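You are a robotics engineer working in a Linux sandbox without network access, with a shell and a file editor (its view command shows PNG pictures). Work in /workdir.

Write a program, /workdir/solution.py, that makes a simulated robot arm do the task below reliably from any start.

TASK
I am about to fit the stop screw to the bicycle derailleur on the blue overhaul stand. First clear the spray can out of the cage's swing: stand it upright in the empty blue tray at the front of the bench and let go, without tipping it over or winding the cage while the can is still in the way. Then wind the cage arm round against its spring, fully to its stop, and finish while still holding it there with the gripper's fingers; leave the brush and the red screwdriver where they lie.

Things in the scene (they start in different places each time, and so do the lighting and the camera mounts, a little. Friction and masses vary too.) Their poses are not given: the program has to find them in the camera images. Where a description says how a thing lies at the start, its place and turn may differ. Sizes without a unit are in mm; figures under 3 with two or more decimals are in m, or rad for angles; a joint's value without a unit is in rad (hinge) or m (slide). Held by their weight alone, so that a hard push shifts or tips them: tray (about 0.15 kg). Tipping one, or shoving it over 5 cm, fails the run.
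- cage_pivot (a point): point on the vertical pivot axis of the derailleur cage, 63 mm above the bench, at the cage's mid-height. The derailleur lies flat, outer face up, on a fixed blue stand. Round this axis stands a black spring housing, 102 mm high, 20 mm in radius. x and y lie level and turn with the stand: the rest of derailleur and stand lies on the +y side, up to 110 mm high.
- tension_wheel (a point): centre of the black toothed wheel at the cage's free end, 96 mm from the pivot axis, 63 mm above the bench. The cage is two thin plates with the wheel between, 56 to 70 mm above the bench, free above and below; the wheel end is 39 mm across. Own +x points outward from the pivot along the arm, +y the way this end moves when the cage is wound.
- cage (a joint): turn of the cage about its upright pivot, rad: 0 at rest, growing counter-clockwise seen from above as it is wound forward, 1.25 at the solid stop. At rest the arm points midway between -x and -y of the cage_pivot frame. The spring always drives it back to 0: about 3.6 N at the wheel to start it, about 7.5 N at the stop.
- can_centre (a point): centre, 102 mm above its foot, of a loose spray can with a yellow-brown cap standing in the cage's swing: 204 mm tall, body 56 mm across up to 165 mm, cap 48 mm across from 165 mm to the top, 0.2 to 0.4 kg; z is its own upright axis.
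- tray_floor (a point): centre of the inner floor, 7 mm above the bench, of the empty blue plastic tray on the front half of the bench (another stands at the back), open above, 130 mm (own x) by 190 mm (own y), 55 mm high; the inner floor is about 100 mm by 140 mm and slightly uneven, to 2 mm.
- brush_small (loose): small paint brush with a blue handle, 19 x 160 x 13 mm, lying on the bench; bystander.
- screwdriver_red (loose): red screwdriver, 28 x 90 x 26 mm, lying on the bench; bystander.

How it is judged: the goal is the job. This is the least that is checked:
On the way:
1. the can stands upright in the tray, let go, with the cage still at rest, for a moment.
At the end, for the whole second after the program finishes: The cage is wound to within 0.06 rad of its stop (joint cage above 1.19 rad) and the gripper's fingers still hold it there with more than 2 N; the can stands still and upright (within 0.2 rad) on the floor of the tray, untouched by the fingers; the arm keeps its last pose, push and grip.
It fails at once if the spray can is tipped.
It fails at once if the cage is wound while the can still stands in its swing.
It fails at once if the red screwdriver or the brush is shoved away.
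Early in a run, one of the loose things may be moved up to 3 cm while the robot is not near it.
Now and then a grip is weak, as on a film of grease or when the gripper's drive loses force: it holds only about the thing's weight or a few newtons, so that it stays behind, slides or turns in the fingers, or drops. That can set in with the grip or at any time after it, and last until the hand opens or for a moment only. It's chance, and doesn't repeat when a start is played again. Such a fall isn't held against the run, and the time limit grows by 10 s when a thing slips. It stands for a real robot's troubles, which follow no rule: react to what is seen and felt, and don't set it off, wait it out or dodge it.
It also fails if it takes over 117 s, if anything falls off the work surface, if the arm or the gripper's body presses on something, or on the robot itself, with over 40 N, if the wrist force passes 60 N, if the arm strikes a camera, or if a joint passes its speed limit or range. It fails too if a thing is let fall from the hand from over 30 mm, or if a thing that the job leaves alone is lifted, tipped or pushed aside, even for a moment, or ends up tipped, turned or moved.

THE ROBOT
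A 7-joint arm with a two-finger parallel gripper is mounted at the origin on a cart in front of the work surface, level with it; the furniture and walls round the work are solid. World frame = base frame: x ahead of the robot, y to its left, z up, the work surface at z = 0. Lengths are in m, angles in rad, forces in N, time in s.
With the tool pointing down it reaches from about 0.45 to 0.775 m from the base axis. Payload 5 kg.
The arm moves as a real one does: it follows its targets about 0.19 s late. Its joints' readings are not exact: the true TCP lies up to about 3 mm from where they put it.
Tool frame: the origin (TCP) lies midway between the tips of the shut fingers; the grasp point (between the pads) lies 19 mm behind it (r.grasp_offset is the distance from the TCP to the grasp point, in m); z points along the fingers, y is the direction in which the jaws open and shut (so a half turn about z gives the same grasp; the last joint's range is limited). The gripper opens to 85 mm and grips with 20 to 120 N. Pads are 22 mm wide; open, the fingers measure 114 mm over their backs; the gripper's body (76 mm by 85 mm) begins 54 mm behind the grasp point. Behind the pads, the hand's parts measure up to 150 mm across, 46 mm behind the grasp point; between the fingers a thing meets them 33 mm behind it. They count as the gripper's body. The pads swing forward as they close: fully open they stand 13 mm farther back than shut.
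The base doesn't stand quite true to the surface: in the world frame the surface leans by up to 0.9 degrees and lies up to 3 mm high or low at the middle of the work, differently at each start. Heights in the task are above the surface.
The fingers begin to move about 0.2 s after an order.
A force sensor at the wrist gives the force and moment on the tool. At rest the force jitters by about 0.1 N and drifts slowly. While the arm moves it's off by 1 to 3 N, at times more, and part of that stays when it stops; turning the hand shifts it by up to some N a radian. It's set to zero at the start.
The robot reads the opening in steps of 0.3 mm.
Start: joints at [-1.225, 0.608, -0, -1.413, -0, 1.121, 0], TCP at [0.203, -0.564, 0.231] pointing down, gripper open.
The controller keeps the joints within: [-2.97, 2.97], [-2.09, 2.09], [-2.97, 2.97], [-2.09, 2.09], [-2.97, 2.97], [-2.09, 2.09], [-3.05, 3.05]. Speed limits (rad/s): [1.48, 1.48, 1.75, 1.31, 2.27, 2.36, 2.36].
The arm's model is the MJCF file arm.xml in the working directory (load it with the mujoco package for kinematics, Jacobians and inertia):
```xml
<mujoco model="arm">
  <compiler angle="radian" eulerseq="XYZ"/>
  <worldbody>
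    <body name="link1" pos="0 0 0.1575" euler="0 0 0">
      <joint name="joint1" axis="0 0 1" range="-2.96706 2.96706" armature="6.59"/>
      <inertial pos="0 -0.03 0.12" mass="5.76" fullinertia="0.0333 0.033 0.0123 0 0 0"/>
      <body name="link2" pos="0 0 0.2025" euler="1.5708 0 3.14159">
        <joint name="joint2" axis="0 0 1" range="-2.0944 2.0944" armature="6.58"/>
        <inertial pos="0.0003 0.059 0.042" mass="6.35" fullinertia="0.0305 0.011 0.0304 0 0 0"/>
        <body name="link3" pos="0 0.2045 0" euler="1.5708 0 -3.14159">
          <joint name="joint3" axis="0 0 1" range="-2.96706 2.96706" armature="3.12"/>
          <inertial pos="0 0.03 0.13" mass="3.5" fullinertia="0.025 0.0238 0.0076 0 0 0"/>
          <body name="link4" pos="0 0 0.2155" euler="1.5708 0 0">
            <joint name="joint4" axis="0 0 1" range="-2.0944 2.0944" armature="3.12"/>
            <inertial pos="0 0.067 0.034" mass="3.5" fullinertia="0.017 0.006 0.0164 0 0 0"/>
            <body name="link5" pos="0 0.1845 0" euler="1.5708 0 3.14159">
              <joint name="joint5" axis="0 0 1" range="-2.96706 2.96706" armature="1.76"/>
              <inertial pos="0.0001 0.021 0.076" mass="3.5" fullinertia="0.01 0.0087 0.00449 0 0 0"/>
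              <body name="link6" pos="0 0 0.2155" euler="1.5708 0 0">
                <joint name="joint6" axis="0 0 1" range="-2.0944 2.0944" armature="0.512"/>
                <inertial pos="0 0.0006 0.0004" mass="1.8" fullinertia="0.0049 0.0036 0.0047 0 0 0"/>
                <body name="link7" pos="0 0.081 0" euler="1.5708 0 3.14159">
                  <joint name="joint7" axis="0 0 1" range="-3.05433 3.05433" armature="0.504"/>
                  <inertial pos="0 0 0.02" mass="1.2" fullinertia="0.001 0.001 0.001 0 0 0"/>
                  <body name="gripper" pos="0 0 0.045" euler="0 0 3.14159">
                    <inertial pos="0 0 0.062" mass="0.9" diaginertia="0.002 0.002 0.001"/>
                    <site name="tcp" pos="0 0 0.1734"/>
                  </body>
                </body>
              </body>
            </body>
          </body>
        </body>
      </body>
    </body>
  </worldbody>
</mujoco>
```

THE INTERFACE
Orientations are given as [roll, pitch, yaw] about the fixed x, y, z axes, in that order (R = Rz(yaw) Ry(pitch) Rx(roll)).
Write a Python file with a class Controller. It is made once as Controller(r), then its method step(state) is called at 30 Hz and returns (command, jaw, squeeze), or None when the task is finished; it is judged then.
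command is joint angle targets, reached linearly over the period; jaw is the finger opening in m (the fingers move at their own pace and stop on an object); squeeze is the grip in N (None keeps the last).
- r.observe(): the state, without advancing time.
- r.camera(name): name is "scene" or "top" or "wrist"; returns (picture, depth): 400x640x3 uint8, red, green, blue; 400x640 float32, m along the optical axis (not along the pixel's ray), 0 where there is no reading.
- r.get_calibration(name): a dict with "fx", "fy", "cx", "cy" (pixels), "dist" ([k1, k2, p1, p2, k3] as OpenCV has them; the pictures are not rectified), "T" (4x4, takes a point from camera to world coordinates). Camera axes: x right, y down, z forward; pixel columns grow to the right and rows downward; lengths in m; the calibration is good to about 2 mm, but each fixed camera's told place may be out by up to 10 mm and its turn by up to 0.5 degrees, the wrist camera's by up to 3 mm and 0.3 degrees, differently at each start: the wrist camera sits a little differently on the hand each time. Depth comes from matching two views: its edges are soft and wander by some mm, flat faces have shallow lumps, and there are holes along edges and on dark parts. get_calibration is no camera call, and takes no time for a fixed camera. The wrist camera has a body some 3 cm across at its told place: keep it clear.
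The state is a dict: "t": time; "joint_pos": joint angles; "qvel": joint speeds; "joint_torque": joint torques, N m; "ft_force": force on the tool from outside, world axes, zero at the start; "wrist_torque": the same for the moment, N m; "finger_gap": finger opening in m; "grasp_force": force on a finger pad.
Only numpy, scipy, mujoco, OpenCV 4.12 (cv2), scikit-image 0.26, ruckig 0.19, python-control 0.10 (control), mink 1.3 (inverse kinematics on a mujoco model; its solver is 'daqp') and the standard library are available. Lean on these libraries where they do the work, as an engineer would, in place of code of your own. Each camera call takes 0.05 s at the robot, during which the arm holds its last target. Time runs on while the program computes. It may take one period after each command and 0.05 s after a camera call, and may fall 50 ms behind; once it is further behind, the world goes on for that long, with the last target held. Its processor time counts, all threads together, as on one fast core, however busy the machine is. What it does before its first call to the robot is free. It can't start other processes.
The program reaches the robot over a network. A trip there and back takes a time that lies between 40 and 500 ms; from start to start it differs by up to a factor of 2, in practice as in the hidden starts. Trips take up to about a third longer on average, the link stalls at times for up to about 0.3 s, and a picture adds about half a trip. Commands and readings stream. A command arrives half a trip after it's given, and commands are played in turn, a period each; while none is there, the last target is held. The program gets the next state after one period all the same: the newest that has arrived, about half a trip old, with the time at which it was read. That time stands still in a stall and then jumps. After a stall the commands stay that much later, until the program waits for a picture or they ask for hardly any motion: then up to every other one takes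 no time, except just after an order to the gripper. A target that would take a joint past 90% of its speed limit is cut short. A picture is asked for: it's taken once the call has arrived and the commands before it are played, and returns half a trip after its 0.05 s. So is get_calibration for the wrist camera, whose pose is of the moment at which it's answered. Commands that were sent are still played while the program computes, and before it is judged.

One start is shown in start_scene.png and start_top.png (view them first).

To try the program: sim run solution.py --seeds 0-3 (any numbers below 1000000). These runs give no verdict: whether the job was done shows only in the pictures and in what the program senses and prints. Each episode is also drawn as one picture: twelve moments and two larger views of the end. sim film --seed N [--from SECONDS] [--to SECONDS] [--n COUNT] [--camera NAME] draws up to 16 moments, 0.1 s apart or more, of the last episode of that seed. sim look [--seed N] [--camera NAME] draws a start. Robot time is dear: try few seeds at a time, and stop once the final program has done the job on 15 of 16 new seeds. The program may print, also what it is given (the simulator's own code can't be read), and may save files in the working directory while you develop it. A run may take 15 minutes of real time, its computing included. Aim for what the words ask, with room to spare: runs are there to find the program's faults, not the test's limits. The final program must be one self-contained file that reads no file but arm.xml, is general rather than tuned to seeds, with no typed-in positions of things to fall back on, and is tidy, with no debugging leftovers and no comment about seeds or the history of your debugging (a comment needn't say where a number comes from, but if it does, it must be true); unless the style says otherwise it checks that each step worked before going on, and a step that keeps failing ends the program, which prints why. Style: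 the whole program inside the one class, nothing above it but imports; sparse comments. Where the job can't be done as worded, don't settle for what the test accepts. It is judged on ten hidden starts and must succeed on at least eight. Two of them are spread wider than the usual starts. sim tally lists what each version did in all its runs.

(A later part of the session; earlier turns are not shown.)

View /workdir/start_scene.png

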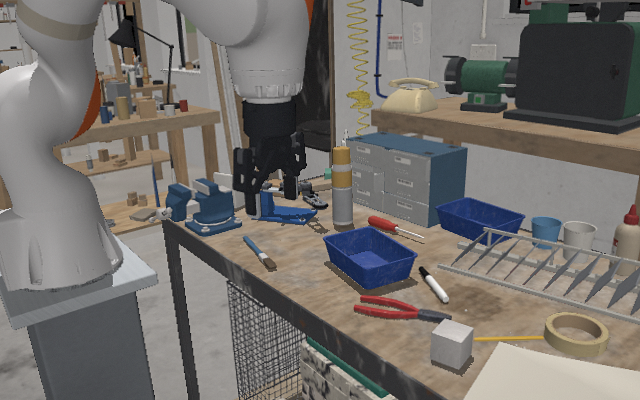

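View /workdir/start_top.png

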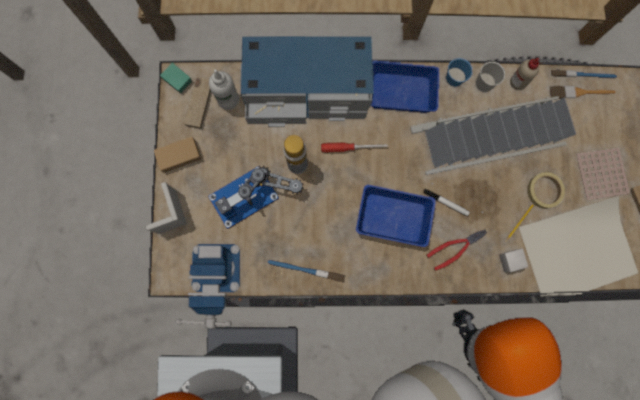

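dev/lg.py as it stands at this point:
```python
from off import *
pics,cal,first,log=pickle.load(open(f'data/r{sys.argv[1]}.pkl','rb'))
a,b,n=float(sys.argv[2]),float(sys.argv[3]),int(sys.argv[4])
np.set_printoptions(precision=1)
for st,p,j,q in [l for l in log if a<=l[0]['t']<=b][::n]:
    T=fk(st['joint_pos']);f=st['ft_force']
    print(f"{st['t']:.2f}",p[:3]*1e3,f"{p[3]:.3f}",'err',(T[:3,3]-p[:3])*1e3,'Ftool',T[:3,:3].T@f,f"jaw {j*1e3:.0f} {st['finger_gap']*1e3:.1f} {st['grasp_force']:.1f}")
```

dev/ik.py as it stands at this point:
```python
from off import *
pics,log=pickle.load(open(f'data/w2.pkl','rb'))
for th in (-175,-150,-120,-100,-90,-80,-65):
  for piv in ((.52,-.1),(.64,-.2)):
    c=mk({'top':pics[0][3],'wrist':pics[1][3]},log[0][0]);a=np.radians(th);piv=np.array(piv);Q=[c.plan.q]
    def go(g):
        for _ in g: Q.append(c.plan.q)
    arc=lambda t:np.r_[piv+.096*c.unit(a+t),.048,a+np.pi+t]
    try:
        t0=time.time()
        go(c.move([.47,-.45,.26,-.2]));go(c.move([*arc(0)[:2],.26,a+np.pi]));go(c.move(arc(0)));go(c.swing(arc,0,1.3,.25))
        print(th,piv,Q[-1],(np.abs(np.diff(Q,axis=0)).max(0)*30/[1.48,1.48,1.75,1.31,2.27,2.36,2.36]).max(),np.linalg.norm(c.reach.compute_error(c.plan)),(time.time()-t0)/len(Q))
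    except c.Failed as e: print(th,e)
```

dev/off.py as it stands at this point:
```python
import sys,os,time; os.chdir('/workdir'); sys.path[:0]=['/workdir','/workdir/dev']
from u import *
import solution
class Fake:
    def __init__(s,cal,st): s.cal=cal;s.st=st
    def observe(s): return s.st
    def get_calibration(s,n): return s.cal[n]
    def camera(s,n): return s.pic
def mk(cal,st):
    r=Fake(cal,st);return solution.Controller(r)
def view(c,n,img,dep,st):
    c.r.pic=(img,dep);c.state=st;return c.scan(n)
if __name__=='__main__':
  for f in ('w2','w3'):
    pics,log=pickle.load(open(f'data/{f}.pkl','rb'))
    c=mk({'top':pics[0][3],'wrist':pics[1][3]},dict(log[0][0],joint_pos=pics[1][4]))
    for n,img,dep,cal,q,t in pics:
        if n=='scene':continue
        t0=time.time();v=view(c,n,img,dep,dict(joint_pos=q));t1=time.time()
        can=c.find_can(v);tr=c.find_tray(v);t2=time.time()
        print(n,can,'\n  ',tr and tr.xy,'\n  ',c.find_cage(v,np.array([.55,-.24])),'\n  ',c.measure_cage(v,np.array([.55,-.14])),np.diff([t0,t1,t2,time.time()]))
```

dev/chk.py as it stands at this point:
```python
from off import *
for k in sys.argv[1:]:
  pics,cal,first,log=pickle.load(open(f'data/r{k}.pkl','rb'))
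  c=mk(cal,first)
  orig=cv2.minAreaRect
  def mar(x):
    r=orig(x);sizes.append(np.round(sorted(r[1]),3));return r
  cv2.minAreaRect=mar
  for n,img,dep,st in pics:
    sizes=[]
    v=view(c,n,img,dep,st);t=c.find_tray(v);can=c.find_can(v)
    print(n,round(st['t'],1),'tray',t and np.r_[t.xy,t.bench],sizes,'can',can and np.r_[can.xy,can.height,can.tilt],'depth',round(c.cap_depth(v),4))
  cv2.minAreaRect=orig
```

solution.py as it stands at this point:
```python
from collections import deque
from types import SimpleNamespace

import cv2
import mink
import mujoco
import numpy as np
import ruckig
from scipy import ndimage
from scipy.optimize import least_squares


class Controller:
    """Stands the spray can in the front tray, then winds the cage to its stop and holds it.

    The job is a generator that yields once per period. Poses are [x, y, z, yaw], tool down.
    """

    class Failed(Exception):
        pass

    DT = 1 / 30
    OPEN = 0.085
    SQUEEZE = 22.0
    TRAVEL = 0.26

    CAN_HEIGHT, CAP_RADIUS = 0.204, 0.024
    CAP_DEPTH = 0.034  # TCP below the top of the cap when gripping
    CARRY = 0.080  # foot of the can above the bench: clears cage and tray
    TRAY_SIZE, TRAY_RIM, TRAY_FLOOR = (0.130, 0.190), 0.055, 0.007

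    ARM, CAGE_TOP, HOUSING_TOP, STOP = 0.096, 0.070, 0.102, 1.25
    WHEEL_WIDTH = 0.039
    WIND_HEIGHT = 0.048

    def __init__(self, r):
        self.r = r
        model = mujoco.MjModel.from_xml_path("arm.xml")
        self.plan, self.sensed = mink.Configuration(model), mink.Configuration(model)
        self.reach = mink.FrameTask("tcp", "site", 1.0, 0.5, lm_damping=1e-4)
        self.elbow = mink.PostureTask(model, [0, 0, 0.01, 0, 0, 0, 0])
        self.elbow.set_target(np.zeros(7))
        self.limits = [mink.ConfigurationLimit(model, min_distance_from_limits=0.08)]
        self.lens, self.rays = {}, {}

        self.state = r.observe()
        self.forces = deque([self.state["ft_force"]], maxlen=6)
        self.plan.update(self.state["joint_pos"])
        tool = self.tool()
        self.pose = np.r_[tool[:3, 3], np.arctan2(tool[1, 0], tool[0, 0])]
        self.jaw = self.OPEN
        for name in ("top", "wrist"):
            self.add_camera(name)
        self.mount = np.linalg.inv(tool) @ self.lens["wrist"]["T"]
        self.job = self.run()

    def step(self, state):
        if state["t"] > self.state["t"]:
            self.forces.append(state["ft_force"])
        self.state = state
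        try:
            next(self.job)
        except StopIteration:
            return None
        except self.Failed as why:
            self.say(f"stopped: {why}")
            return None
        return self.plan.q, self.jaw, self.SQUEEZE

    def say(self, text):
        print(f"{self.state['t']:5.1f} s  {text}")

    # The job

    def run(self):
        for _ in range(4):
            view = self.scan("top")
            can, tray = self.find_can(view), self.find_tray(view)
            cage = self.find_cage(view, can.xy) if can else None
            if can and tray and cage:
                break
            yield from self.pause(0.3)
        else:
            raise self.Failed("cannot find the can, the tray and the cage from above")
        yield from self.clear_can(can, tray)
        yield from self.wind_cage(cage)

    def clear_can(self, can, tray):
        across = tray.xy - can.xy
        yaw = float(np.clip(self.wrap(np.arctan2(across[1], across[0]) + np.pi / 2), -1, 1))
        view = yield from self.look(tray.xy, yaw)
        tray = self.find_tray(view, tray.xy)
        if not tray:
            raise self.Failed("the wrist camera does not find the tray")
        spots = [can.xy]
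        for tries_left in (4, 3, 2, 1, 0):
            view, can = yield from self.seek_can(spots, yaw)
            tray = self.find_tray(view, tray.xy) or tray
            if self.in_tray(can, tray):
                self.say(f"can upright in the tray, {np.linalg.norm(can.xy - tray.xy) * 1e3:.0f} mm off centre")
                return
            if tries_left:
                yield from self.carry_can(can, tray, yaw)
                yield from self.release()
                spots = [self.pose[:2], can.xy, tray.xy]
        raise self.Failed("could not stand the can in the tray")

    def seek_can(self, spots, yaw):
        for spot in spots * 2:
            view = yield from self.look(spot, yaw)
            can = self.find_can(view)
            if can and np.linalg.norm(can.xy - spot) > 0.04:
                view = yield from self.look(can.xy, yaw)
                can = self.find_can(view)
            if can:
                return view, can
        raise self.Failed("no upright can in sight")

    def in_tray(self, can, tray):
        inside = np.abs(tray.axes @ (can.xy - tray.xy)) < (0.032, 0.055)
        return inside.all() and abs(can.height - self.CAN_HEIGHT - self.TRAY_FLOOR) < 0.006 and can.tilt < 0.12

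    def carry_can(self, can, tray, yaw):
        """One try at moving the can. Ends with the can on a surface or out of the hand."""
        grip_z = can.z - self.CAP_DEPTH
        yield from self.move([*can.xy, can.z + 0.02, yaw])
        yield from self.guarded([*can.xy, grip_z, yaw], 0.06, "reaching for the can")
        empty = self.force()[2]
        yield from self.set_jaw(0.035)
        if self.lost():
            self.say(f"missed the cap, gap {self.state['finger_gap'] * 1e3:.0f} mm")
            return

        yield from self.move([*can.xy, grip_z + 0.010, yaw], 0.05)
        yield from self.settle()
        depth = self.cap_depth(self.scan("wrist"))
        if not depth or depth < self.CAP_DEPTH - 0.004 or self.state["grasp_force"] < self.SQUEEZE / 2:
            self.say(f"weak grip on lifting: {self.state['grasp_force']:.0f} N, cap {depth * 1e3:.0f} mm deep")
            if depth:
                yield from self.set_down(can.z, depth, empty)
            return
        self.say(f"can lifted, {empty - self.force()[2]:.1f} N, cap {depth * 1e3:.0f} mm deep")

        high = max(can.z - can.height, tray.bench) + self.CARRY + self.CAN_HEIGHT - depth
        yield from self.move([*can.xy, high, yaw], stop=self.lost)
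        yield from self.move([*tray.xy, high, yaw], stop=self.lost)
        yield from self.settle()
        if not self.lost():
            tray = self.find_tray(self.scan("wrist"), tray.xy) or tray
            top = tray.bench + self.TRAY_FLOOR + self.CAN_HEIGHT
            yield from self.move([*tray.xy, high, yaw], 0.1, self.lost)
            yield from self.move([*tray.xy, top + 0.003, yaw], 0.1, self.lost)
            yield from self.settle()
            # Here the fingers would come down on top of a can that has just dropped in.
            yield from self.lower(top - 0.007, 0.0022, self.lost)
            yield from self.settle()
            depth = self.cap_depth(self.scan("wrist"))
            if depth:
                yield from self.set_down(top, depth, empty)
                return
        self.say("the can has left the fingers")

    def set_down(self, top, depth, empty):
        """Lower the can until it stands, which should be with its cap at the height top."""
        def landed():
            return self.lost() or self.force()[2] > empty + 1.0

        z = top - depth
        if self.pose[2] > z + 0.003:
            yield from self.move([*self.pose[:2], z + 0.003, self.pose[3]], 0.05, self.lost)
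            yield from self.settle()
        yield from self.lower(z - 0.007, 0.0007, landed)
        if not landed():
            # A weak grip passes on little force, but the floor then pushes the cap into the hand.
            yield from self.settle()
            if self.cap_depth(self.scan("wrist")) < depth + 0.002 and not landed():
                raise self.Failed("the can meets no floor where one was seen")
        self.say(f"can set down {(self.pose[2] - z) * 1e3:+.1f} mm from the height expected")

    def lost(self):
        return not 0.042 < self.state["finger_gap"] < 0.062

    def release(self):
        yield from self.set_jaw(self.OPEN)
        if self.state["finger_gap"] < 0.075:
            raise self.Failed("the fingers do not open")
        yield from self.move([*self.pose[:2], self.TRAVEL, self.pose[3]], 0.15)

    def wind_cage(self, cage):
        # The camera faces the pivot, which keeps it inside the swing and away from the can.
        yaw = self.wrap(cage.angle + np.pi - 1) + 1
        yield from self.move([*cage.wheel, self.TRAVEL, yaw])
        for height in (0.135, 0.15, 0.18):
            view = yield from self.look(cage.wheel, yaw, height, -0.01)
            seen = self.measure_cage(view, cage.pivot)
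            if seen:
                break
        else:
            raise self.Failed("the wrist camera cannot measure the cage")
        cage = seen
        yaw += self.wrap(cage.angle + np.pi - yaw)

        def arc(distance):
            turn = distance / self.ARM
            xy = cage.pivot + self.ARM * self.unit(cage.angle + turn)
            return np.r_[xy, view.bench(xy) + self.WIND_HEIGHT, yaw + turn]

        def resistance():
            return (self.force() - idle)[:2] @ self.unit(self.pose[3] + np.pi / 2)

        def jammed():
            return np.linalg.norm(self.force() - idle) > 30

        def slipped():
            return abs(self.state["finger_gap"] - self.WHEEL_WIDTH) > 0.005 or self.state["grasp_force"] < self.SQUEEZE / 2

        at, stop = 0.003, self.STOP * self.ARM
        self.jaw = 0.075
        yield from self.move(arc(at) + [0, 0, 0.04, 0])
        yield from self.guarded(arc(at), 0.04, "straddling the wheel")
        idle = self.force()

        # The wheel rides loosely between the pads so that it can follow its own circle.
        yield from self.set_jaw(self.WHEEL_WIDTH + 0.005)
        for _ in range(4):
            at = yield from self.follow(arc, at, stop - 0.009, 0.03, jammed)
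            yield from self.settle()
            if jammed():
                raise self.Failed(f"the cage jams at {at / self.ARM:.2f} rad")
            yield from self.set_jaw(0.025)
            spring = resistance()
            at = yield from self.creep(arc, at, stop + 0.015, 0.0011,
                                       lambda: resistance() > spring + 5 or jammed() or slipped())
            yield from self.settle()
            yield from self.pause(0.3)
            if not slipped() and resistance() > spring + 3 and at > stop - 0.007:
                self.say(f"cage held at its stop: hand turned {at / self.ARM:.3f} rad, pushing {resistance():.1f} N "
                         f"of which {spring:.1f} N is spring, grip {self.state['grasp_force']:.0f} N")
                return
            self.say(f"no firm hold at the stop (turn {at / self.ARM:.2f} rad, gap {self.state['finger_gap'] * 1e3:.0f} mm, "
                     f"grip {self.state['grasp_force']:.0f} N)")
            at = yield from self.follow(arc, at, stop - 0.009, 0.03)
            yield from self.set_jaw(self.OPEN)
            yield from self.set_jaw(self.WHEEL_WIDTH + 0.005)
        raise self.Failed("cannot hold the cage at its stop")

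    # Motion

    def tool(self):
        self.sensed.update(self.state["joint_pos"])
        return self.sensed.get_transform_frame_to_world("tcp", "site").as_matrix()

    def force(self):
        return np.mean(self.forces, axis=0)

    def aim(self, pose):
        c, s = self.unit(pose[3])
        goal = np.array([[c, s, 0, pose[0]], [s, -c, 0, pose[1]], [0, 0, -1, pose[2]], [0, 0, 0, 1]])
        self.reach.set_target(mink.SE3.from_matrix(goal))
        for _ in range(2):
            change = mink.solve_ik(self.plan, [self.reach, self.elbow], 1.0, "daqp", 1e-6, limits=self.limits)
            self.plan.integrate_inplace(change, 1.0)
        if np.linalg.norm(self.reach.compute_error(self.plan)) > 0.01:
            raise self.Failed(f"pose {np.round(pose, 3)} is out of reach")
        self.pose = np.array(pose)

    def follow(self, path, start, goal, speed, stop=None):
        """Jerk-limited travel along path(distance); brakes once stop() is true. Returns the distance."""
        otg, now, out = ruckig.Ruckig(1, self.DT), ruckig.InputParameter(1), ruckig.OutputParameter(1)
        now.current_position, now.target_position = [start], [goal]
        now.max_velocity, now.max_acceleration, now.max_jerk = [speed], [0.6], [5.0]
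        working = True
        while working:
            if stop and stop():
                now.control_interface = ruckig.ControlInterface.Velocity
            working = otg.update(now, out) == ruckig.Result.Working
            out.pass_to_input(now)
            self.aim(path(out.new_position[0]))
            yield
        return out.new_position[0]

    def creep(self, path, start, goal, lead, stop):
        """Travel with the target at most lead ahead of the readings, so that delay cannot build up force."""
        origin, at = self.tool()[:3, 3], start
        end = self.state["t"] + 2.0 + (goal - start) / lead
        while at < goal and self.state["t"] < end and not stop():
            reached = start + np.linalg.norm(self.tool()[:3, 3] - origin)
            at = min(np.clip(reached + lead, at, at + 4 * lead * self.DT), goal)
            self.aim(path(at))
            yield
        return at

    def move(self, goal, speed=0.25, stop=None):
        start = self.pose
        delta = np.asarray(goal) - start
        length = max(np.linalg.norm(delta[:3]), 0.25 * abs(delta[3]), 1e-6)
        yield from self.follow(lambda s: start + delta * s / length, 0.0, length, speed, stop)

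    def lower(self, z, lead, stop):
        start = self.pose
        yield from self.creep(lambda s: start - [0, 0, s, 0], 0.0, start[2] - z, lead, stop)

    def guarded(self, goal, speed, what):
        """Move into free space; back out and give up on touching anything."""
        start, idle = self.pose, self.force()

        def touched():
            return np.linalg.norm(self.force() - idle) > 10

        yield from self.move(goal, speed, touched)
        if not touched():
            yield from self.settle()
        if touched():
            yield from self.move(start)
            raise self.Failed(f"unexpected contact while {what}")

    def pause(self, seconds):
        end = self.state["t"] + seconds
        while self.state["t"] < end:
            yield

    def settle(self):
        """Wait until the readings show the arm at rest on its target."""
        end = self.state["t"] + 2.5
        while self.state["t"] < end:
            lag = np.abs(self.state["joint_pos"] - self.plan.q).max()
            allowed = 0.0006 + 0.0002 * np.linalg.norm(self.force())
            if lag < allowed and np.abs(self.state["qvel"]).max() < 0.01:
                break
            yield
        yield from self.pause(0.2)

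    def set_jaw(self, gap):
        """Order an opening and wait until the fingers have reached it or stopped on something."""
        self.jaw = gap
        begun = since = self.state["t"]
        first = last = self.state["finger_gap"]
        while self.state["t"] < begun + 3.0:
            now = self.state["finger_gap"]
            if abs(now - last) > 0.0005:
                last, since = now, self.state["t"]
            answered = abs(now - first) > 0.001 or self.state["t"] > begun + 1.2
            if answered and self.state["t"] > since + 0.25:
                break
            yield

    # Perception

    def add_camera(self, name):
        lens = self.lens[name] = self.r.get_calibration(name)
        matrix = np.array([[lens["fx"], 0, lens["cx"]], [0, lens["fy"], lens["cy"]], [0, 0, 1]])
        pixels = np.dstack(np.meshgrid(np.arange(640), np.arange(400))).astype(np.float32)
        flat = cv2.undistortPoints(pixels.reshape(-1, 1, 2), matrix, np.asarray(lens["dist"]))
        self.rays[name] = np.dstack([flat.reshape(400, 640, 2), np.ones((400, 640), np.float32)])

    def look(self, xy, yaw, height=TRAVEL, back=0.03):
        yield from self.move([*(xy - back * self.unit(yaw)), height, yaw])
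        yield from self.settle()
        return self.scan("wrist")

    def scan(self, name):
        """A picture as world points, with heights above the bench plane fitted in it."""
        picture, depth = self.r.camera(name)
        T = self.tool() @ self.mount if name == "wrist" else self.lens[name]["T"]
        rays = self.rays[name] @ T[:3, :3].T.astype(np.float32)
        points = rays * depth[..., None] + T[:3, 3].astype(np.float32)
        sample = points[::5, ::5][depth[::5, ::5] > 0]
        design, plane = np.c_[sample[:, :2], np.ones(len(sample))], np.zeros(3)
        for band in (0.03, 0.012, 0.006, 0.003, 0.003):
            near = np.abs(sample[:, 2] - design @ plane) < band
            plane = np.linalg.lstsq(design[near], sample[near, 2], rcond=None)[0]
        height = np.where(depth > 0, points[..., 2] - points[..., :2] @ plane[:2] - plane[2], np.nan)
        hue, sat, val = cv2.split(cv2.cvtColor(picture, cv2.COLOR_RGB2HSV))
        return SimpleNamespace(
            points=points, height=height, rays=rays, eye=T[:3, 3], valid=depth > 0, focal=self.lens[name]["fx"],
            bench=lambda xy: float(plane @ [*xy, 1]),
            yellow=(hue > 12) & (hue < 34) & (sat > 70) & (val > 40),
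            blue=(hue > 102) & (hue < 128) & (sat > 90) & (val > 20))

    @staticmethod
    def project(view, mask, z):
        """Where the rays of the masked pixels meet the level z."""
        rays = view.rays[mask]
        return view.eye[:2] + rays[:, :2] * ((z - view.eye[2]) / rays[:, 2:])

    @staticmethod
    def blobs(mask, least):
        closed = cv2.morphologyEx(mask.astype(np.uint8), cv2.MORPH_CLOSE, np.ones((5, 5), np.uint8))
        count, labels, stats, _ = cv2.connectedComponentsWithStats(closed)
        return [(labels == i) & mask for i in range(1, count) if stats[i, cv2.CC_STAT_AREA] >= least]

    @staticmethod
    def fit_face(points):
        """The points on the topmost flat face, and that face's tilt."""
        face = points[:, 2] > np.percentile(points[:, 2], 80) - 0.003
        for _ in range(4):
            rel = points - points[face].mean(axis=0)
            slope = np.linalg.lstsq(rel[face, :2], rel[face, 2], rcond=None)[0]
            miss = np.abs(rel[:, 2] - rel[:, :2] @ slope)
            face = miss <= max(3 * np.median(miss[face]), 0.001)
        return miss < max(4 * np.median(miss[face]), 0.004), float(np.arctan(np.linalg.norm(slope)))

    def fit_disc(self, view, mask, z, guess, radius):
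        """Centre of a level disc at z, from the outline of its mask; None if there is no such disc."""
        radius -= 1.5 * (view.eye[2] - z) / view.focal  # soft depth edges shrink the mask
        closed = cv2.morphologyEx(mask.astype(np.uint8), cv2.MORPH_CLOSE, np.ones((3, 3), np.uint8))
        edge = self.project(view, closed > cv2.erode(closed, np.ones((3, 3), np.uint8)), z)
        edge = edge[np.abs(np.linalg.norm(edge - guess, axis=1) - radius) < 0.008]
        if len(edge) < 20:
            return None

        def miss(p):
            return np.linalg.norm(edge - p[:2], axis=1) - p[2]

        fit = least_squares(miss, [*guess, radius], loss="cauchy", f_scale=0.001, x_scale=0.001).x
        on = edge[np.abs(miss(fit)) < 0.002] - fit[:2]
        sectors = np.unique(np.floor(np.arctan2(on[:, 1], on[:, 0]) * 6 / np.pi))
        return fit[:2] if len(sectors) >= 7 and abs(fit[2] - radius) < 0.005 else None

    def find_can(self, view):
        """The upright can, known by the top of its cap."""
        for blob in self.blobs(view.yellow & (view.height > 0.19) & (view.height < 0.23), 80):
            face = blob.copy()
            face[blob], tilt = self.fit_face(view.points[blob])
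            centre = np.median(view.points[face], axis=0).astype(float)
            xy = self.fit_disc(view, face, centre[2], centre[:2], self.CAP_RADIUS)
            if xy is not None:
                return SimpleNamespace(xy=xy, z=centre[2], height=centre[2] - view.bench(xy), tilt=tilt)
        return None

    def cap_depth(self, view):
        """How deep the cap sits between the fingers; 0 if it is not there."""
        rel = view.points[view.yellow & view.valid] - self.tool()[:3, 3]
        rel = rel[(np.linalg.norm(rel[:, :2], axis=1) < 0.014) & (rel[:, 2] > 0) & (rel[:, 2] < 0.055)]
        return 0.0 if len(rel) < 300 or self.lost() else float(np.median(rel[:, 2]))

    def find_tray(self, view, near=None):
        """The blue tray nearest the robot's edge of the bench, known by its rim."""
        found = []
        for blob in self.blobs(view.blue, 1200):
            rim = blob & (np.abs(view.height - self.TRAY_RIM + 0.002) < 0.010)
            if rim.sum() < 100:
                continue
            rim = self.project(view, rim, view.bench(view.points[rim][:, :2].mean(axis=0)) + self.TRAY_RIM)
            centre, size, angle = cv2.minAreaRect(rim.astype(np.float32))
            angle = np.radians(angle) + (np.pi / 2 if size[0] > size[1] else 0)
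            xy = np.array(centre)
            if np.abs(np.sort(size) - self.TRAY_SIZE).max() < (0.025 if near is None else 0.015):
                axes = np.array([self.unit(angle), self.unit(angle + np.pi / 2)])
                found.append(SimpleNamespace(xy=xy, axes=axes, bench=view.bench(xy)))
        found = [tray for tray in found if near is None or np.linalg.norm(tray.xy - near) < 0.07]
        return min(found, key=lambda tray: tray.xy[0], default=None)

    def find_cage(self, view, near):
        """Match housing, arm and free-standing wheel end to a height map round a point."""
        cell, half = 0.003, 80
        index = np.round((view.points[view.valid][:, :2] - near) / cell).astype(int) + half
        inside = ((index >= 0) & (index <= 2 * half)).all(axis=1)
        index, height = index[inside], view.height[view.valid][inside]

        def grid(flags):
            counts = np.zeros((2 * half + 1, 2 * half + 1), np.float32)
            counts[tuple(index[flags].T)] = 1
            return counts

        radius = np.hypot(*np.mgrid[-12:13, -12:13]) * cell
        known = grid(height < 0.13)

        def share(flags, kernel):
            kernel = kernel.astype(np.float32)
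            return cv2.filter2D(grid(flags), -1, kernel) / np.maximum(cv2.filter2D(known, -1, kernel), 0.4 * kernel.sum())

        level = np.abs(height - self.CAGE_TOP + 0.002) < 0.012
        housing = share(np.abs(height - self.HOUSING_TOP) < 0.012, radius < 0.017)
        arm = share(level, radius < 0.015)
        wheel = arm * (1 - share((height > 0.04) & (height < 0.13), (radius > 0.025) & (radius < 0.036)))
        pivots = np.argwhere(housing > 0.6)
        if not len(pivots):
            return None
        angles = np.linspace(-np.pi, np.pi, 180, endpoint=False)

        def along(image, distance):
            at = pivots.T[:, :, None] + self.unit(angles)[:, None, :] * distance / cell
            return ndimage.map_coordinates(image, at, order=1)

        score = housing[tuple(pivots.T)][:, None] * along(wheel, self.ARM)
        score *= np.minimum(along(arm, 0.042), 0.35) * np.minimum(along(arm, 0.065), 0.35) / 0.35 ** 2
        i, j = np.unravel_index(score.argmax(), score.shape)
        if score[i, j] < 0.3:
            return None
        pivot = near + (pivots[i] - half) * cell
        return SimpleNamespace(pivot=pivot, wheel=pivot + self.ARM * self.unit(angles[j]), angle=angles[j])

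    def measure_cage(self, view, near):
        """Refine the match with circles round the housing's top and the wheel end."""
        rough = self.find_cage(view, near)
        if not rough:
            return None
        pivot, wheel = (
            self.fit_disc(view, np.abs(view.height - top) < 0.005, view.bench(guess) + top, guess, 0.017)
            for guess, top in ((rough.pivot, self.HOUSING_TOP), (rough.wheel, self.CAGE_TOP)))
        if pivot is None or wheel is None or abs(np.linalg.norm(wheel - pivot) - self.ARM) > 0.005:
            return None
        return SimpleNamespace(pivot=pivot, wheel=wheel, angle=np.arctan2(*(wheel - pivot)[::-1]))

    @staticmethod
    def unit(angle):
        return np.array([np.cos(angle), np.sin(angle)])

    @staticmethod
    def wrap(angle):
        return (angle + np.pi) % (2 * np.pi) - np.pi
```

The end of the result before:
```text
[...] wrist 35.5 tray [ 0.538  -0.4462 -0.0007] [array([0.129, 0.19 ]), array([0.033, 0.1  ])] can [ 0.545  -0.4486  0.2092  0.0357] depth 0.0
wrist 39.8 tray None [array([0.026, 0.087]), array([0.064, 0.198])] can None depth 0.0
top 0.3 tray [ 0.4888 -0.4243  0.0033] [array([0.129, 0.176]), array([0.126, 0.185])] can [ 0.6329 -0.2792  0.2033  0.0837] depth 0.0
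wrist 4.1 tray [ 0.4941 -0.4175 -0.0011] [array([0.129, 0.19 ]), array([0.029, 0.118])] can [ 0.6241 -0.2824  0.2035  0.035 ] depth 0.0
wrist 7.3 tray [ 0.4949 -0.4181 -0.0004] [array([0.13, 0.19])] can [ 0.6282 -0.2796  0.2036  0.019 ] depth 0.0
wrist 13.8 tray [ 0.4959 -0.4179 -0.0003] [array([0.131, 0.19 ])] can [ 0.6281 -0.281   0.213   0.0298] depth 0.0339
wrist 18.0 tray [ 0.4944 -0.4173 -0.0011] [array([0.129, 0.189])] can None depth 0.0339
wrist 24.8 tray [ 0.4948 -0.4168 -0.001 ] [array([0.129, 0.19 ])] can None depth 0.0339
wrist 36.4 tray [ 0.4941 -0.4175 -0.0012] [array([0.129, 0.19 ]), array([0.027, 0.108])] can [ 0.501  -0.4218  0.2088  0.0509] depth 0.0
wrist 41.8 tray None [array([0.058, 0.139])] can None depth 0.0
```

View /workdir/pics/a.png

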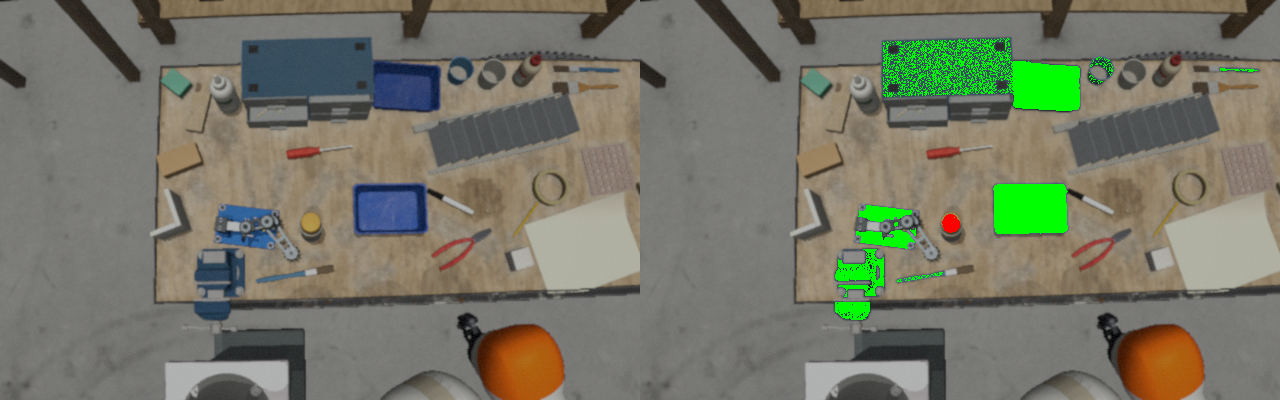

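```bash
cd /workdir/dev; python lg.py 6 15 28 10; echo; python lg.py 6 36 60 10
```

View /workdir/pics/film_9_1.png

```text
15.00 [ 528.1 -447.7  251.2] -0.248 err [10.7 63.4 -0. ] Ftool [ 1.2 -1.5  2.4] jaw 35 45.5 22.9
15.29 [ 528.1 -447.7  251.2] -0.248 err [ 2.1 12.4 -0.1] Ftool [ 0.1 -1.2  3.7] jaw 35 45.5 22.9
15.69 [ 528.1 -447.7  251.2] -0.248 err [-0.   0.4 -0.2] Ftool [ 0.6 -2.4  3.6] jaw 35 45.5 22.9
16.60 [ 526.6 -447.9  251.2] -0.248 err [ 1.4  0.3 -0.3] Ftool [ 0.3 -2.5  3.5] jaw 35 45.5 22.9
16.92 [ 526.6 -447.9  235.6] -0.248 err [ 1.4  0.3 15.5] Ftool [ 0.4 -2.5  3.4] jaw 35 45.5 22.9
17.27 [ 526.6 -447.9  215.8] -0.248 err [ 0.2  0.1 34.6] Ftool [ 0.3 -2.4  2.6] jaw 35 45.5 22.9
17.60 [ 526.6 -447.9  215.8] -0.248 err [-0.   0.  13.9] Ftool [ 0.2 -2.3  3.3] jaw 35 45.5 22.9
17.95 [ 526.6 -447.9  215.8] -0.248 err [-0.1  0.1  0.4] Ftool [ 0.4 -2.5  3.4] jaw 35 45.5 22.9
18.27 [ 526.6 -447.9  214.7] -0.248 err [-0.1  0.   1. ] Ftool [ 0.5 -2.4  3.3] jaw 35 45.5 22.9
18.60 [ 526.6 -447.9  213.5] -0.248 err [-0.1  0.1  2.1] Ftool [ 0.3 -2.4  3.1] jaw 35 45.5 22.9
18.95 [ 526.6 -447.9  211.7] -0.248 err [-0.1  0.   2.1] Ftool [ 0.7 -2.4  3.5] jaw 35 45.5 22.9
19.28 [ 526.6 -447.9  211. ] -0.248 err [-0.1  0.   2.1] Ftool [ 0.5 -2.3  3.3] jaw 35 45.5 22.9
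19.57 [ 526.6 -447.9  209.5] -0.248 err [-0.1  0.   2.1] Ftool [ 0.6 -2.4  3.3] jaw 35 45.5 22.9
19.95 [ 526.6 -447.9  208.2] -0.248 err [-0.1  0.   2.1] Ftool [ 0.4 -2.4  3.2] jaw 35 45.5 22.9
20.25 [ 526.6 -447.9  207.1] -0.248 err [-0.1  0.   2.1] Ftool [ 0.6 -2.4  3.2] jaw 35 45.5 22.9
20.62 [ 526.6 -447.9  205.8] -0.248 err [-0.1  0.1  1.8] Ftool [ 0.4 -2.1  3.3] jaw 35 45.5 22.9
20.95 [ 526.6 -447.9  205.8] -0.248 err [-0.1  0.1  0.7] Ftool [ 0.5 -2.1  3.3] jaw 35 45.5 22.9
21.91 [ 526.6 -447.9  205.6] -0.248 err [-0.1  0.1  0.1] Ftool [ 0.5 -2.3  3.3] jaw 35 45.5 22.9
22.21 [ 526.6 -447.9  190.8] -0.248 err [-0.1  0.1 14.8] Ftool [ 0.6 -2.4  3.2] jaw 35 45.5 22.9
22.57 [ 526.6 -447.9  181.6] -0.248 err [-0.1  0.  20.9] Ftool [ 0.6 -2.6  2.8] jaw 35 45.5 22.9
22.88 [ 526.6 -447.9  181.6] -0.248 err [-0.1  0.1  7.2] Ftool [ 0.5 -2.6  3.1] jaw 35 45.5 22.9
23.23 [ 526.6 -447.9  181.6] -0.248 err [-0.1  0.1  0.1] Ftool [ 0.7 -2.5  3.2] jaw 35 45.5 22.9
23.57 [ 526.6 -447.9  181.2] -0.248 err [-0.   0.1  0.2] Ftool [ 0.6 -2.4  3.1] jaw 35 45.5 22.9
23.91 [ 526.6 -447.9  180.7] -0.248 err [-0.1  0.   0.6] Ftool [ 0.5 -2.5  3.1] jaw 35 45.5 22.9
24.24 [ 526.6 -447.9  180.2] -0.248 err [-0.1  0.1  0.6] Ftool [ 0.4 -2.3  3.1] jaw 35 45.5 22.9
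24.55 [ 526.6 -447.9  179.9] -0.248 err [-0.1  0.1  0.6] Ftool [ 0.6 -2.5  3.2] jaw 35 45.5 22.9
24.91 [ 526.6 -447.9  179.3] -0.248 err [-0.1  0.1  0.6] Ftool [ 0.5 -2.4  3.2] jaw 35 45.5 22.9
25.23 [ 526.6 -447.9  179. ] -0.248 err [-0.1  0.1  0.6] Ftool [ 0.5 -2.4  3.2] jaw 35 45.5 22.9
25.57 [ 526.6 -447.9  178.4] -0.248 err [-0.1  0.1  0.6] Ftool [ 0.5 -2.5  3.1] jaw 35 45.5 22.9
25.85 [ 526.6 -447.9  178.2] -0.248 err [-0.   0.1  0.6] Ftool [ 0.7 -2.7  3.1] jaw 35 45.5 22.9
26.25 [ 526.6 -447.9  177.6] -0.248 err [-0.1  0.1  0.6] Ftool [ 0.6 -2.4  3.3] jaw 35 45.5 22.9
26.57 [ 526.6 -447.9  177.4] -0.248 err [0.  0.  0.6] Ftool [ 1.1 -2.6 -0.7] jaw 35 45.5 23.3
26.80 [ 526.6 -447.9  177.3] -0.248 err [ 0.1 -0.   0.5] Ftool [ 1.4 -2.4 -4.4] jaw 85 45.5 23.6
27.24 [ 526.6 -447.9  177.3] -0.248 err [ 0.3 -0.1  0.5] Ftool [ 2.1 -2.8 -8. ] jaw 85 45.5 24.0
27.57 [ 526.6 -447.9  177.3] -0.248 err [0.  0.1 0. ] Ftool [ 0.4 -2.3 -0.1] jaw 85 75.2 0.0
27.91 [ 526.6 -447.9  177.3] -0.248 err [ 0.  0. -0.] Ftool [ 0.5 -2.4 -0.1] jaw 85 84.9 0.0

36.01 [ 502.7 -217.    84.9] 0.839 err [-3.7 12.5 34.6] Ftool [ 2.3 -3.8 -0.6] jaw 75 74.9 0.0
36.36 [ 502.7 -217.    71.5] 0.839 err [-0.4  1.2 20.6] Ftool [ 2.7 -2.8  0.1] jaw 75 74.9 0.0
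36.71 [ 502.7 -217.    58.2] 0.839 err [ 0.  0. 24.] Ftool [ 2.9 -3.  -0.6] jaw 75 74.9 0.0
37.04 [ 502.7 -217.    49.3] 0.839 err [-0.  -0.  19.7] Ftool [ 2.6 -3.2 -0.3] jaw 75 74.9 0.0
37.38 [ 502.7 -217.    49.3] 0.839 err [ 0.  -0.   6.4] Ftool [ 3.6 -3.5 -0.4] jaw 75 74.9 0.0
37.72 [ 502.7 -217.    49.3] 0.839 err [-0.  -0.   0.3] Ftool [ 3.2 -3.3 -0.2] jaw 75 74.9 0.0
38.04 [ 502.7 -217.    49.3] 0.839 err [0. 0. 0.] Ftool [ 2.8 -3.4 -0.4] jaw 44 74.9 0.0
38.37 [ 502.7 -217.    49.3] 0.839 err [ 0.  0. -0.] Ftool [ 2.8 -3.3 -0.4] jaw 44 74.9 0.0
38.72 [ 502.7 -217.    49.3] 0.839 err [ 0.1 -0.   0. ] Ftool [ 3.1 -3.3 -0.5] jaw 44 44.2 0.0
39.03 [ 502.9 -217.1   49.3] 0.841 err [-0.2  0.2 -0. ] Ftool [ 3.1 -3.4 -0.4] jaw 44 44.2 0.0
39.38 [ 510.2 -223.1   49.2] 0.940 err [-7.5  6.1  0.1] Ftool [ 3.2 -3.2 -0.2] jaw 44 44.2 0.0
39.68 [ 518.6 -228.5   49.1] 1.044 err [-14.2  10.2   0.1] Ftool [ 4.1 -7.2 -1.3] jaw 44 44.2 1.8
40.04 [ 527.5 -233.1   49. ] 1.148 err [-15.5   8.7   0.1] Ftool [ 0.9 -7.3 -2.4] jaw 44 44.2 2.3
40.38 [ 536.8 -236.7   48.9] 1.252 err [-18.    7.8   0.1] Ftool [-0.3 -8.4 -3.9] jaw 44 44.2 2.7
40.72 [ 546.4 -239.4   48.8] 1.356 err [-18.8   5.7   0.1] Ftool [-2.  -9.2 -3.3] jaw 44 44.2 3.1
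41.05 [ 556.3 -241.    48.7] 1.460 err [-19.4   3.7   0.1] Ftool [-2.  -9.7 -3.6] jaw 44 44.2 3.4
41.38 [ 566.3 -241.6   48.6] 1.565 err [-20.    1.7   0.2] Ftool [ -2.8 -10.   -3.6] jaw 44 44.2 3.6
41.71 [ 576.2 -241.1   48.4] 1.669 err [-20.1  -0.5   0.1] Ftool [ -3.5 -10.6  -2.3] jaw 44 44.2 3.9
42.04 [ 586.1 -239.6   48.3] 1.773 err [-20.   -2.6   0.2] Ftool [ -3.6 -10.7  -1.9] jaw 44 44.2 4.1
42.33 [ 595.8 -237.1   48.2] 1.877 err [-20.9  -4.9   0.2] Ftool [ -4.6 -10.3  -1.8] jaw 44 44.2 4.3
42.70 [ 603.6 -234.3   48.1] 1.964 err [-17.8  -6.3   0.2] Ftool [ -5.2 -10.8  -1.1] jaw 44 44.2 4.6
43.02 [ 603.6 -234.3   48.1] 1.964 err [-8.5 -3.9  0.1] Ftool [ -4.5 -11.4  -0.9] jaw 44 44.2 4.6
43.35 [ 603.6 -234.3   48.1] 1.964 err [-1.2 -1.5  0. ] Ftool [ -5.5 -11.3  -0.6] jaw 44 44.2 4.9
43.71 [ 603.6 -234.3   48.1] 1.964 err [-0.5 -1.3  0. ] Ftool [ -5.4 -11.1  -0.4] jaw 44 44.2 4.8
44.05 [ 603.6 -234.3   48.1] 1.964 err [-0.5 -1.2 -0. ] Ftool [ -5.3 -11.3  -0.4] jaw 25 44.2 4.8
44.38 [ 603.6 -234.3   48.1] 1.964 err [-0.5 -1.2  0. ] Ftool [ -4.6 -11.2  -1.3] jaw 25 43.5 4.5
44.72 [ 603.8 -234.2   48.1] 1.965 err [-0.4 -1.1  0.3] Ftool [ -2.9 -10.8  -6.7] jaw 25 37.6 25.9
45.05 [ 604.7 -233.8   48.1] 1.976 err [-1.5 -1.6  0.2] Ftool [ -3.1 -10.9  -6.8] jaw 25 37.6 25.9
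45.36 [ 605.1 -233.6   48.1] 1.980 err [-1.3 -1.5  0.2] Ftool [ -2.9 -10.9  -6.9] jaw 25 37.6 25.9
45.71 [ 605.6 -233.4   48. ] 1.987 err [-1.3 -1.5  0.2] Ftool [ -3.2 -11.   -6.8] jaw 25 37.6 25.9
46.04 [ 606.2 -233.1   48. ] 1.994 err [-1.3 -1.6  0.2] Ftool [ -3.4 -11.1  -6.8] jaw 25 37.6 25.9
46.38 [ 606.8 -232.9   48. ] 2.000 err [-1.3 -1.5  0.2] Ftool [ -3.2 -11.4  -6.5] jaw 25 37.6 25.9
46.69 [ 607.2 -232.7   48. ] 2.005 err [-1.3 -1.6  0.3] Ftool [ -3.4 -11.2  -6.6] jaw 25 37.6 25.9
47.04 [ 607.7 -232.4   48. ] 2.011 err [-1.3 -1.6  0.2] Ftool [ -3.4 -11.5  -6.6] jaw 25 37.6 25.9
47.37 [ 608.3 -232.2   48. ] 2.017 err [-1.2 -1.6  0.3] Ftool [ -3.7 -11.4  -6.6] jaw 25 37.6 25.9
47.66 [ 608.7 -232.    48. ] 2.022 err [-1.3 -1.6  0.3] Ftool [ -3.9 -11.4  -6.6] jaw 25 37.6 25.9
48.05 [ 609.4 -231.6   48. ] 2.030 err [-1.2 -1.7  0.3] Ftool [ -4.2 -11.3  -6.7] jaw 25 37.6 25.9
48.36 [ 609.8 -231.4   48. ] 2.035 err [-1.2 -1.7  0.3] Ftool [ -4.  -11.4  -6.5] jaw 25 37.6 25.9
48.72 [ 610.4 -231.1   48. ] 2.042 err [-1.2 -1.7  0.3] Ftool [ -4.3 -11.6  -6.3] jaw 25 37.6 25.9
48.98 [ 610.7 -231.    48. ] 2.046 err [-1.2 -1.7  0.2] Ftool [ -4.3 -11.4  -6.5] jaw 25 37.6 25.9
49.38 [ 611.4 -230.6   48. ] 2.053 err [-1.2 -1.8  0.3] Ftool [ -4.5 -11.4  -6.2] jaw 25 37.6 25.9
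49.69 [ 611.8 -230.4   48. ] 2.058 err [-1.2 -1.7  0.2] Ftool [ -4.7 -11.6  -6.1] jaw 25 37.6 25.9
50.03 [ 612.3 -230.1   48. ] 2.064 err [-1.2 -1.8  0.3] Ftool [ -4.7 -11.5  -6.1] jaw 25 37.6 25.9
50.35 [ 612.8 -229.8   48. ] 2.070 err [-1.2 -1.8  0.3] Ftool [ -4.9 -11.8  -6.1] jaw 25 37.6 25.9
50.72 [ 613.4 -229.6   47.9] 2.077 err [-1.1 -1.8  0.3] Ftool [ -4.9 -11.8  -6.1] jaw 25 37.6 25.9
51.04 [ 613.9 -229.3   47.9] 2.082 err [-1.1 -1.8  0.3] Ftool [ -5.1 -11.7  -6.1] jaw 25 37.6 25.9
51.38 [ 614.4 -229.    47.9] 2.089 err [-1.1 -1.9  0.3] Ftool [ -5.2 -11.6  -5.7] jaw 25 37.6 25.9
51.72 [ 614.8 -228.8   47.9] 2.093 err [-1.1 -1.9  0.2] Ftool [ -5.  -14.2  -6.6] jaw 25 37.6 26.0
52.01 [ 614.8 -228.7   47.9] 2.094 err [-1.  -1.8  0.2] Ftool [ -4.6 -18.2  -8.4] jaw 25 37.6 26.2
52.38 [ 614.8 -228.7   47.9] 2.094 err [-0.9 -1.8  0.2] Ftool [ -4.2 -20.4  -9.3] jaw 25 37.6 26.4
```

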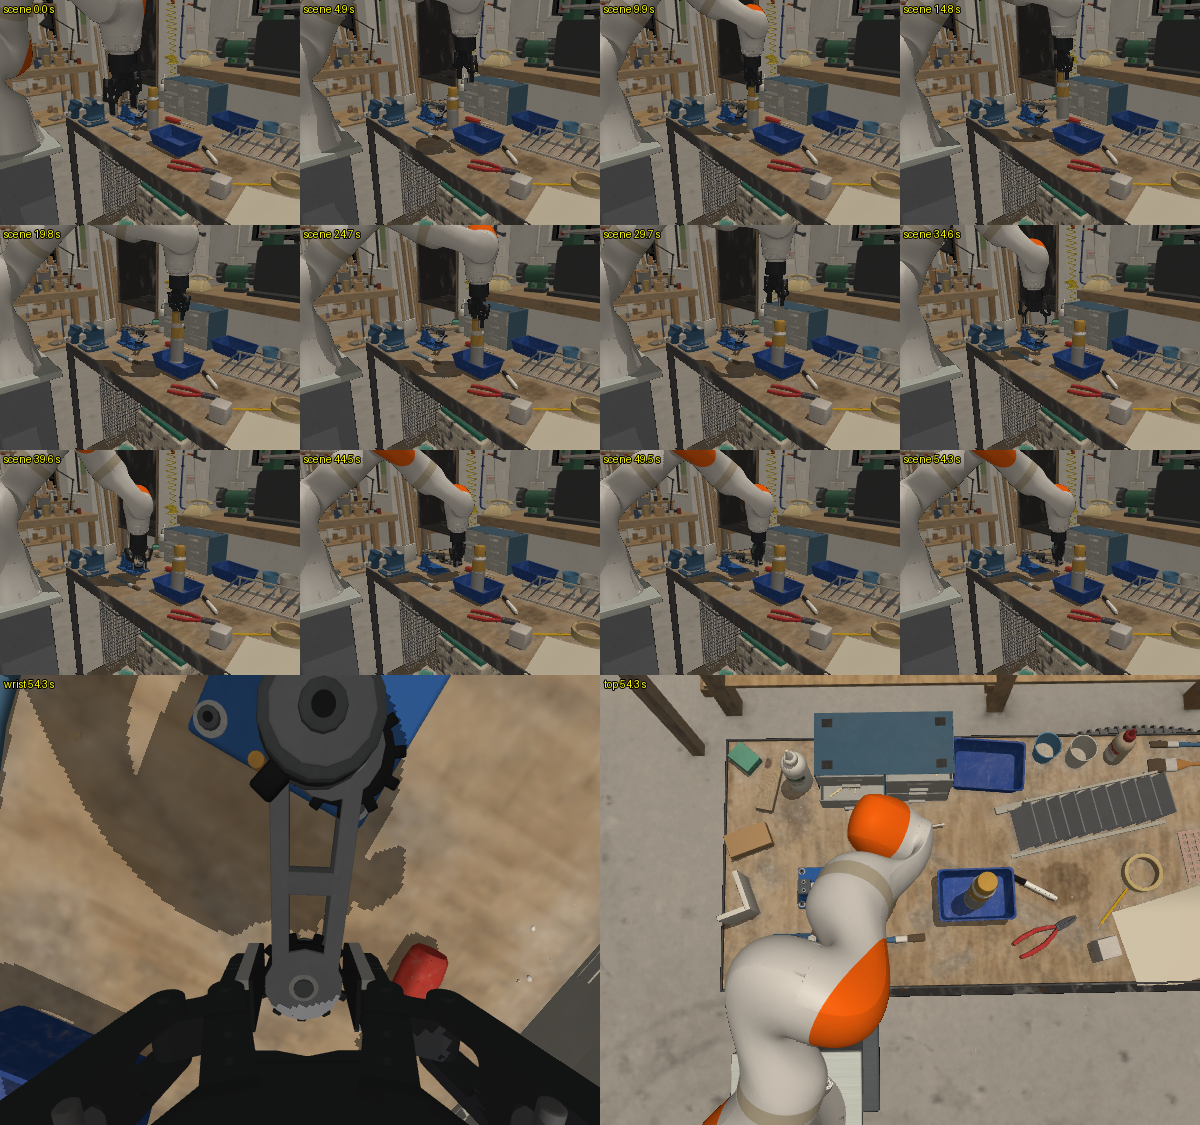

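```bash
cd /workdir; python - <<'E'
s=open('solution.py').read()
def rep(a,b,new):
    global s
    i=s.index(a);j=s.index(b,i);s=s[:i]+new+s[j:]
def sub(a,b):
    global s
    assert s.count(a)==1,a
    s=s.replace(a,b)
rep("    def find_tray(","    def find_cage(",'''    def find_tray(self, view, near=None):
        """The front one of the blue trays: a rim of the right size round a low floor."""
        found = []
        for blob in self.blobs(view.blue, 1200):
            rim = blob & (np.abs(view.height - self.TRAY_RIM + 0.002) < 0.010)
            if rim.sum() < 100:
                continue
            rim = self.project(view, rim, view.bench(view.points[rim][:, :2].mean(axis=0)) + self.TRAY_RIM)
            centre, size, angle = cv2.minAreaRect(rim.astype(np.float32))
            angle = np.radians(angle) + (np.pi / 2 if size[0] > size[1] else 0)
            xy, axes = np.array(centre), np.array([self.unit(angle), self.unit(angle + np.pi / 2)])
            if np.abs(np.sort(size) - self.TRAY_SIZE).max() > (0.02 if near is None else 0.01):
                continue
            hollow = (np.abs((rim - xy) @ axes.T) < (0.04, 0.07)).all(axis=1).mean() < 0.05
            floor = np.mean(view.height[blob & view.valid] < self.TRAY_FLOOR + 0.012) > 0.1
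            close = np.linalg.norm(xy) < 0.85 if near is None else np.linalg.norm(xy - near) < 0.07
            if hollow and floor and close:
                found.append(SimpleNamespace(xy=xy, axes=axes, bench=view.bench(xy)))
        return min(found, key=lambda tray: tray.xy[0], default=None)

''')
sub("(hue > 102) & (hue < 128)","(hue > 105) & (hue < 130)")
sub('1.0, 0.5, lm_damping=1e-4','1.0, 0.15, lm_damping=1e-4')
sub('min_distance_from_limits=0.08','min_distance_from_limits=0.04')
sub('''        if np.linalg.norm(self.reach.compute_error(self.plan)) > 0.01:
''','''        error = self.reach.compute_error(self.plan)
        if np.linalg.norm(error[:3]) > 0.005 or np.linalg.norm(error[3:]) > 0.15:
''')
rep("        for _ in range(4):\n            at = yield from self.follow(arc","        raise self.Failed(\"cannot hold",'''        for short in (0.007, 0.010, 0.013, 0.013):
            at = yield from self.follow(arc, at, stop - short, 0.03, jammed)
            yield from self.settle()
            if jammed() and at < stop - 0.015:
                raise self.Failed(f"the cage jams at {at / self.ARM:.2f} rad")
            yield from self.set_jaw(0.025)
            spring = resistance()
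            at = yield from self.creep(arc, at, stop + 0.015, 0.0011,
                                       lambda: resistance() > spring + 5 or jammed() or slipped())
            yield from self.settle()
            yield from self.pause(0.3)
            if not slipped() and resistance() > spring + 4 and at > stop - 0.005:
                self.say(f"cage held at its stop: hand turned {at / self.ARM:.3f} rad, "
                         f"{resistance() - spring:.1f} N on the stop, grip {self.state['grasp_force']:.0f} N")
                return
            self.say(f"no firm hold at the stop: hand turned {at / self.ARM:.2f} rad, "
                     f"gap {self.state['finger_gap'] * 1e3:.0f} mm, grip {self.state['grasp_force']:.0f} N")
            at = yield from self.follow(arc, at, stop - 0.013, 0.03)
            yield from self.set_jaw(self.OPEN)
            yield from self.set_jaw(self.WHEEL_WIDTH + 0.005)
''')
sub("self.force() - idle) > 30","self.force() - idle) > 33")
sub("if self.pose[2] > z + 0.003:","if self.pose[2] > z + 0.002:")
sub("[*self.pose[:2], z + 0.003, self.pose[3]]","[*self.pose[:2], z + 0.002, self.pose[3]]")
open('solution.py','w').write(s)
E
cd dev; python chk.py 4 5 6 7 8 | cut -c1-60; python ik.py; python - <<'E'
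from off import *
for k in (4,5,6,7,8):
  pics,cal,first,log=pickle.load(open(f'data/r{k}.pkl','rb'))
  c=mk(cal,first)
  for n,img,dep,st in pics[:3]:
    v=view(c,n,img,dep,st);t=c.find_tray(v);hsv=cv2.cvtColor(img,cv2.COLOR_RGB2HSV)
    m=(np.abs((v.points[...,:2]-t.xy)@t.axes.T)<(.058,.088)).all(-1)&v.valid&(v.height<.06)
    can=c.find_can(v)
    y=can and np.percentile(hsv[(np.linalg.norm(v.points[...,:2]-can.xy,axis=-1)<.02)&(v.height>.19)],[2,98],axis=0).T.ravel()
    print(k,n,np.percentile(hsv[m],[2,50,98],axis=0).T.ravel(),y)
E
```

```text
top 0.3 tray [ 0.5072 -0.4131  0.0074] [array([0.127, 0.175]
wrist 4.2 tray [ 0.5013 -0.4135  0.0036] [array([0.129, 0.19
wrist 7.6 tray [ 0.5062 -0.4304  0.0026] [array([0.129, 0.19
wrist 14.0 tray None [array([0.129, 0.157]), array([0.031, 0
wrist 19.1 tray [ 0.5045 -0.431   0.0034] [array([0.129, 0.1
wrist 29.5 tray [ 0.5041 -0.4306  0.0034] [array([0.129, 0.1
wrist 34.1 tray None [array([0.06, 0.11]), array([0.037, 0.1
top 0.3 tray [ 0.5206 -0.4293 -0.0038] [array([0.126, 0.177]
top 0.2 tray [ 0.4977 -0.4458 -0.0031] [array([0.13 , 0.174]
wrist 3.6 tray [ 0.5266 -0.4479  0.0017] [array([0.129, 0.19
wrist 6.5 tray [ 0.5281 -0.4477  0.0015] [array([0.129, 0.19
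wrist 12.2 tray [ 0.5281 -0.4418  0.0017] [array([0.129, 0.1
wrist 15.9 tray [ 0.5266 -0.4479  0.0018] [array([0.128, 0.1
wrist 21.2 tray [ 0.5265 -0.4481  0.0019] [array([0.129, 0.1
wrist 30.4 tray [ 0.5265 -0.4483  0.0017] [array([0.129, 0.1
wrist 34.6 tray None [array([0.05 , 0.191])] can None depth 
top 0.3 tray [ 0.5172 -0.4616  0.0011] [array([0.132, 0.184]
wrist 4.1 tray [ 0.5381 -0.4459 -0.0006] [array([0.129, 0.19
wrist 7.2 tray [ 0.539  -0.4465 -0.0011] [array([0.129, 0.19
wrist 13.7 tray [ 0.5395 -0.4468 -0.0008] [array([0.129, 0.1
wrist 17.7 tray [ 0.5383 -0.4465 -0.0006] [array([0.129, 0.1
wrist 24.5 tray [ 0.5385 -0.4463 -0.0006] [array([0.128, 0.1
wrist 35.5 tray [ 0.538  -0.4462 -0.0007] [array([0.129, 0.1
wrist 39.8 tray None [array([0.064, 0.198])] can None depth 
top 0.3 tray [ 0.4888 -0.4243  0.0033] [array([0.129, 0.176]
wrist 4.1 tray [ 0.4941 -0.4175 -0.0011] [array([0.129, 0.19
wrist 7.3 tray [ 0.4949 -0.4181 -0.0004] [array([0.13, 0.19]
wrist 13.8 tray [ 0.4959 -0.4179 -0.0003] [array([0.131, 0.1
wrist 18.0 tray [ 0.4944 -0.4173 -0.0011] [array([0.129, 0.1
wrist 24.8 tray [ 0.4948 -0.4168 -0.001 ] [array([0.129, 0.1
wrist 36.4 tray [ 0.4941 -0.4175 -0.0012] [array([0.129, 0.1
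wrist 41.8 tray None [array([0.058, 0.139])] can None depth 
4 top [109. 112. 113. 119. 146. 200.  75. 128. 134.] [ 20.   22.  144.  159.  120.5 165. ]
4 wrist [111. 112. 114. 131. 162. 199.  82. 115. 219.] None
4 wrist [ 18. 112. 114.  59. 162. 202.  79. 134. 194.] [ 18. 140.  10. 165.  20. 243.]
5 top [109.   111.   113.   120.26 148.   215.74  69.   145.   151.  ] [ 20.    23.   141.   157.24 113.76 178.  ]
6 top [108.   111.   113.   116.   143.   214.36  57.   125.   130.  ] [ 20.    21.   149.   166.   112.46 162.  ]
6 wrist [112. 113. 117.  91. 137. 164.  84. 195. 206.] [ 18.    22.   152.88 179.   125.   242.  ]
6 wrist [ 15. 113. 117.  64. 135. 157.  75. 182. 195.] [ 21.  23. 142. 154. 239. 247.]
7 top [109. 112. 113. 121. 146. 201.  76. 137. 143.] [ 20.    21.   141.   158.    98.28 174.  ]
7 wrist [110. 112. 114. 120. 153. 193.  92. 108. 242.] [ 19.  25. 133. 169. 137. 251.]
7 wrist [110. 111. 113. 109. 149. 193. 105. 231. 242.] [ 19. 135.   9. 165.  27. 154.]
8 top [108. 112. 113. 120. 147. 207.  55. 126. 132.] [ 19.38  21.   147.   166.    80.   165.62]
8 wrist [111.   112.   113.   125.   159.   200.    71.   209.   226.52] [ 18.  25. 139. 175.  81. 250.]
8 wrist [ 17. 112. 114.  71. 162. 204.  55. 127. 199.] [  0. 150.   0. 171.  14. 245.]
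Traceback (most recent call last):
  File "/workdir/dev/ik.py", line 11, in <module>
    go(c.move([.47,-.45,.26,-.2]));go(c.move([*arc(0)[:2],.26,a+np.pi]));go(c.move(arc(0)));go(c.swing(arc,0,1.3,.25))
                                                                                               ^^^^^^^
AttributeError: 'Controller' object has no attribute 'swing'
```

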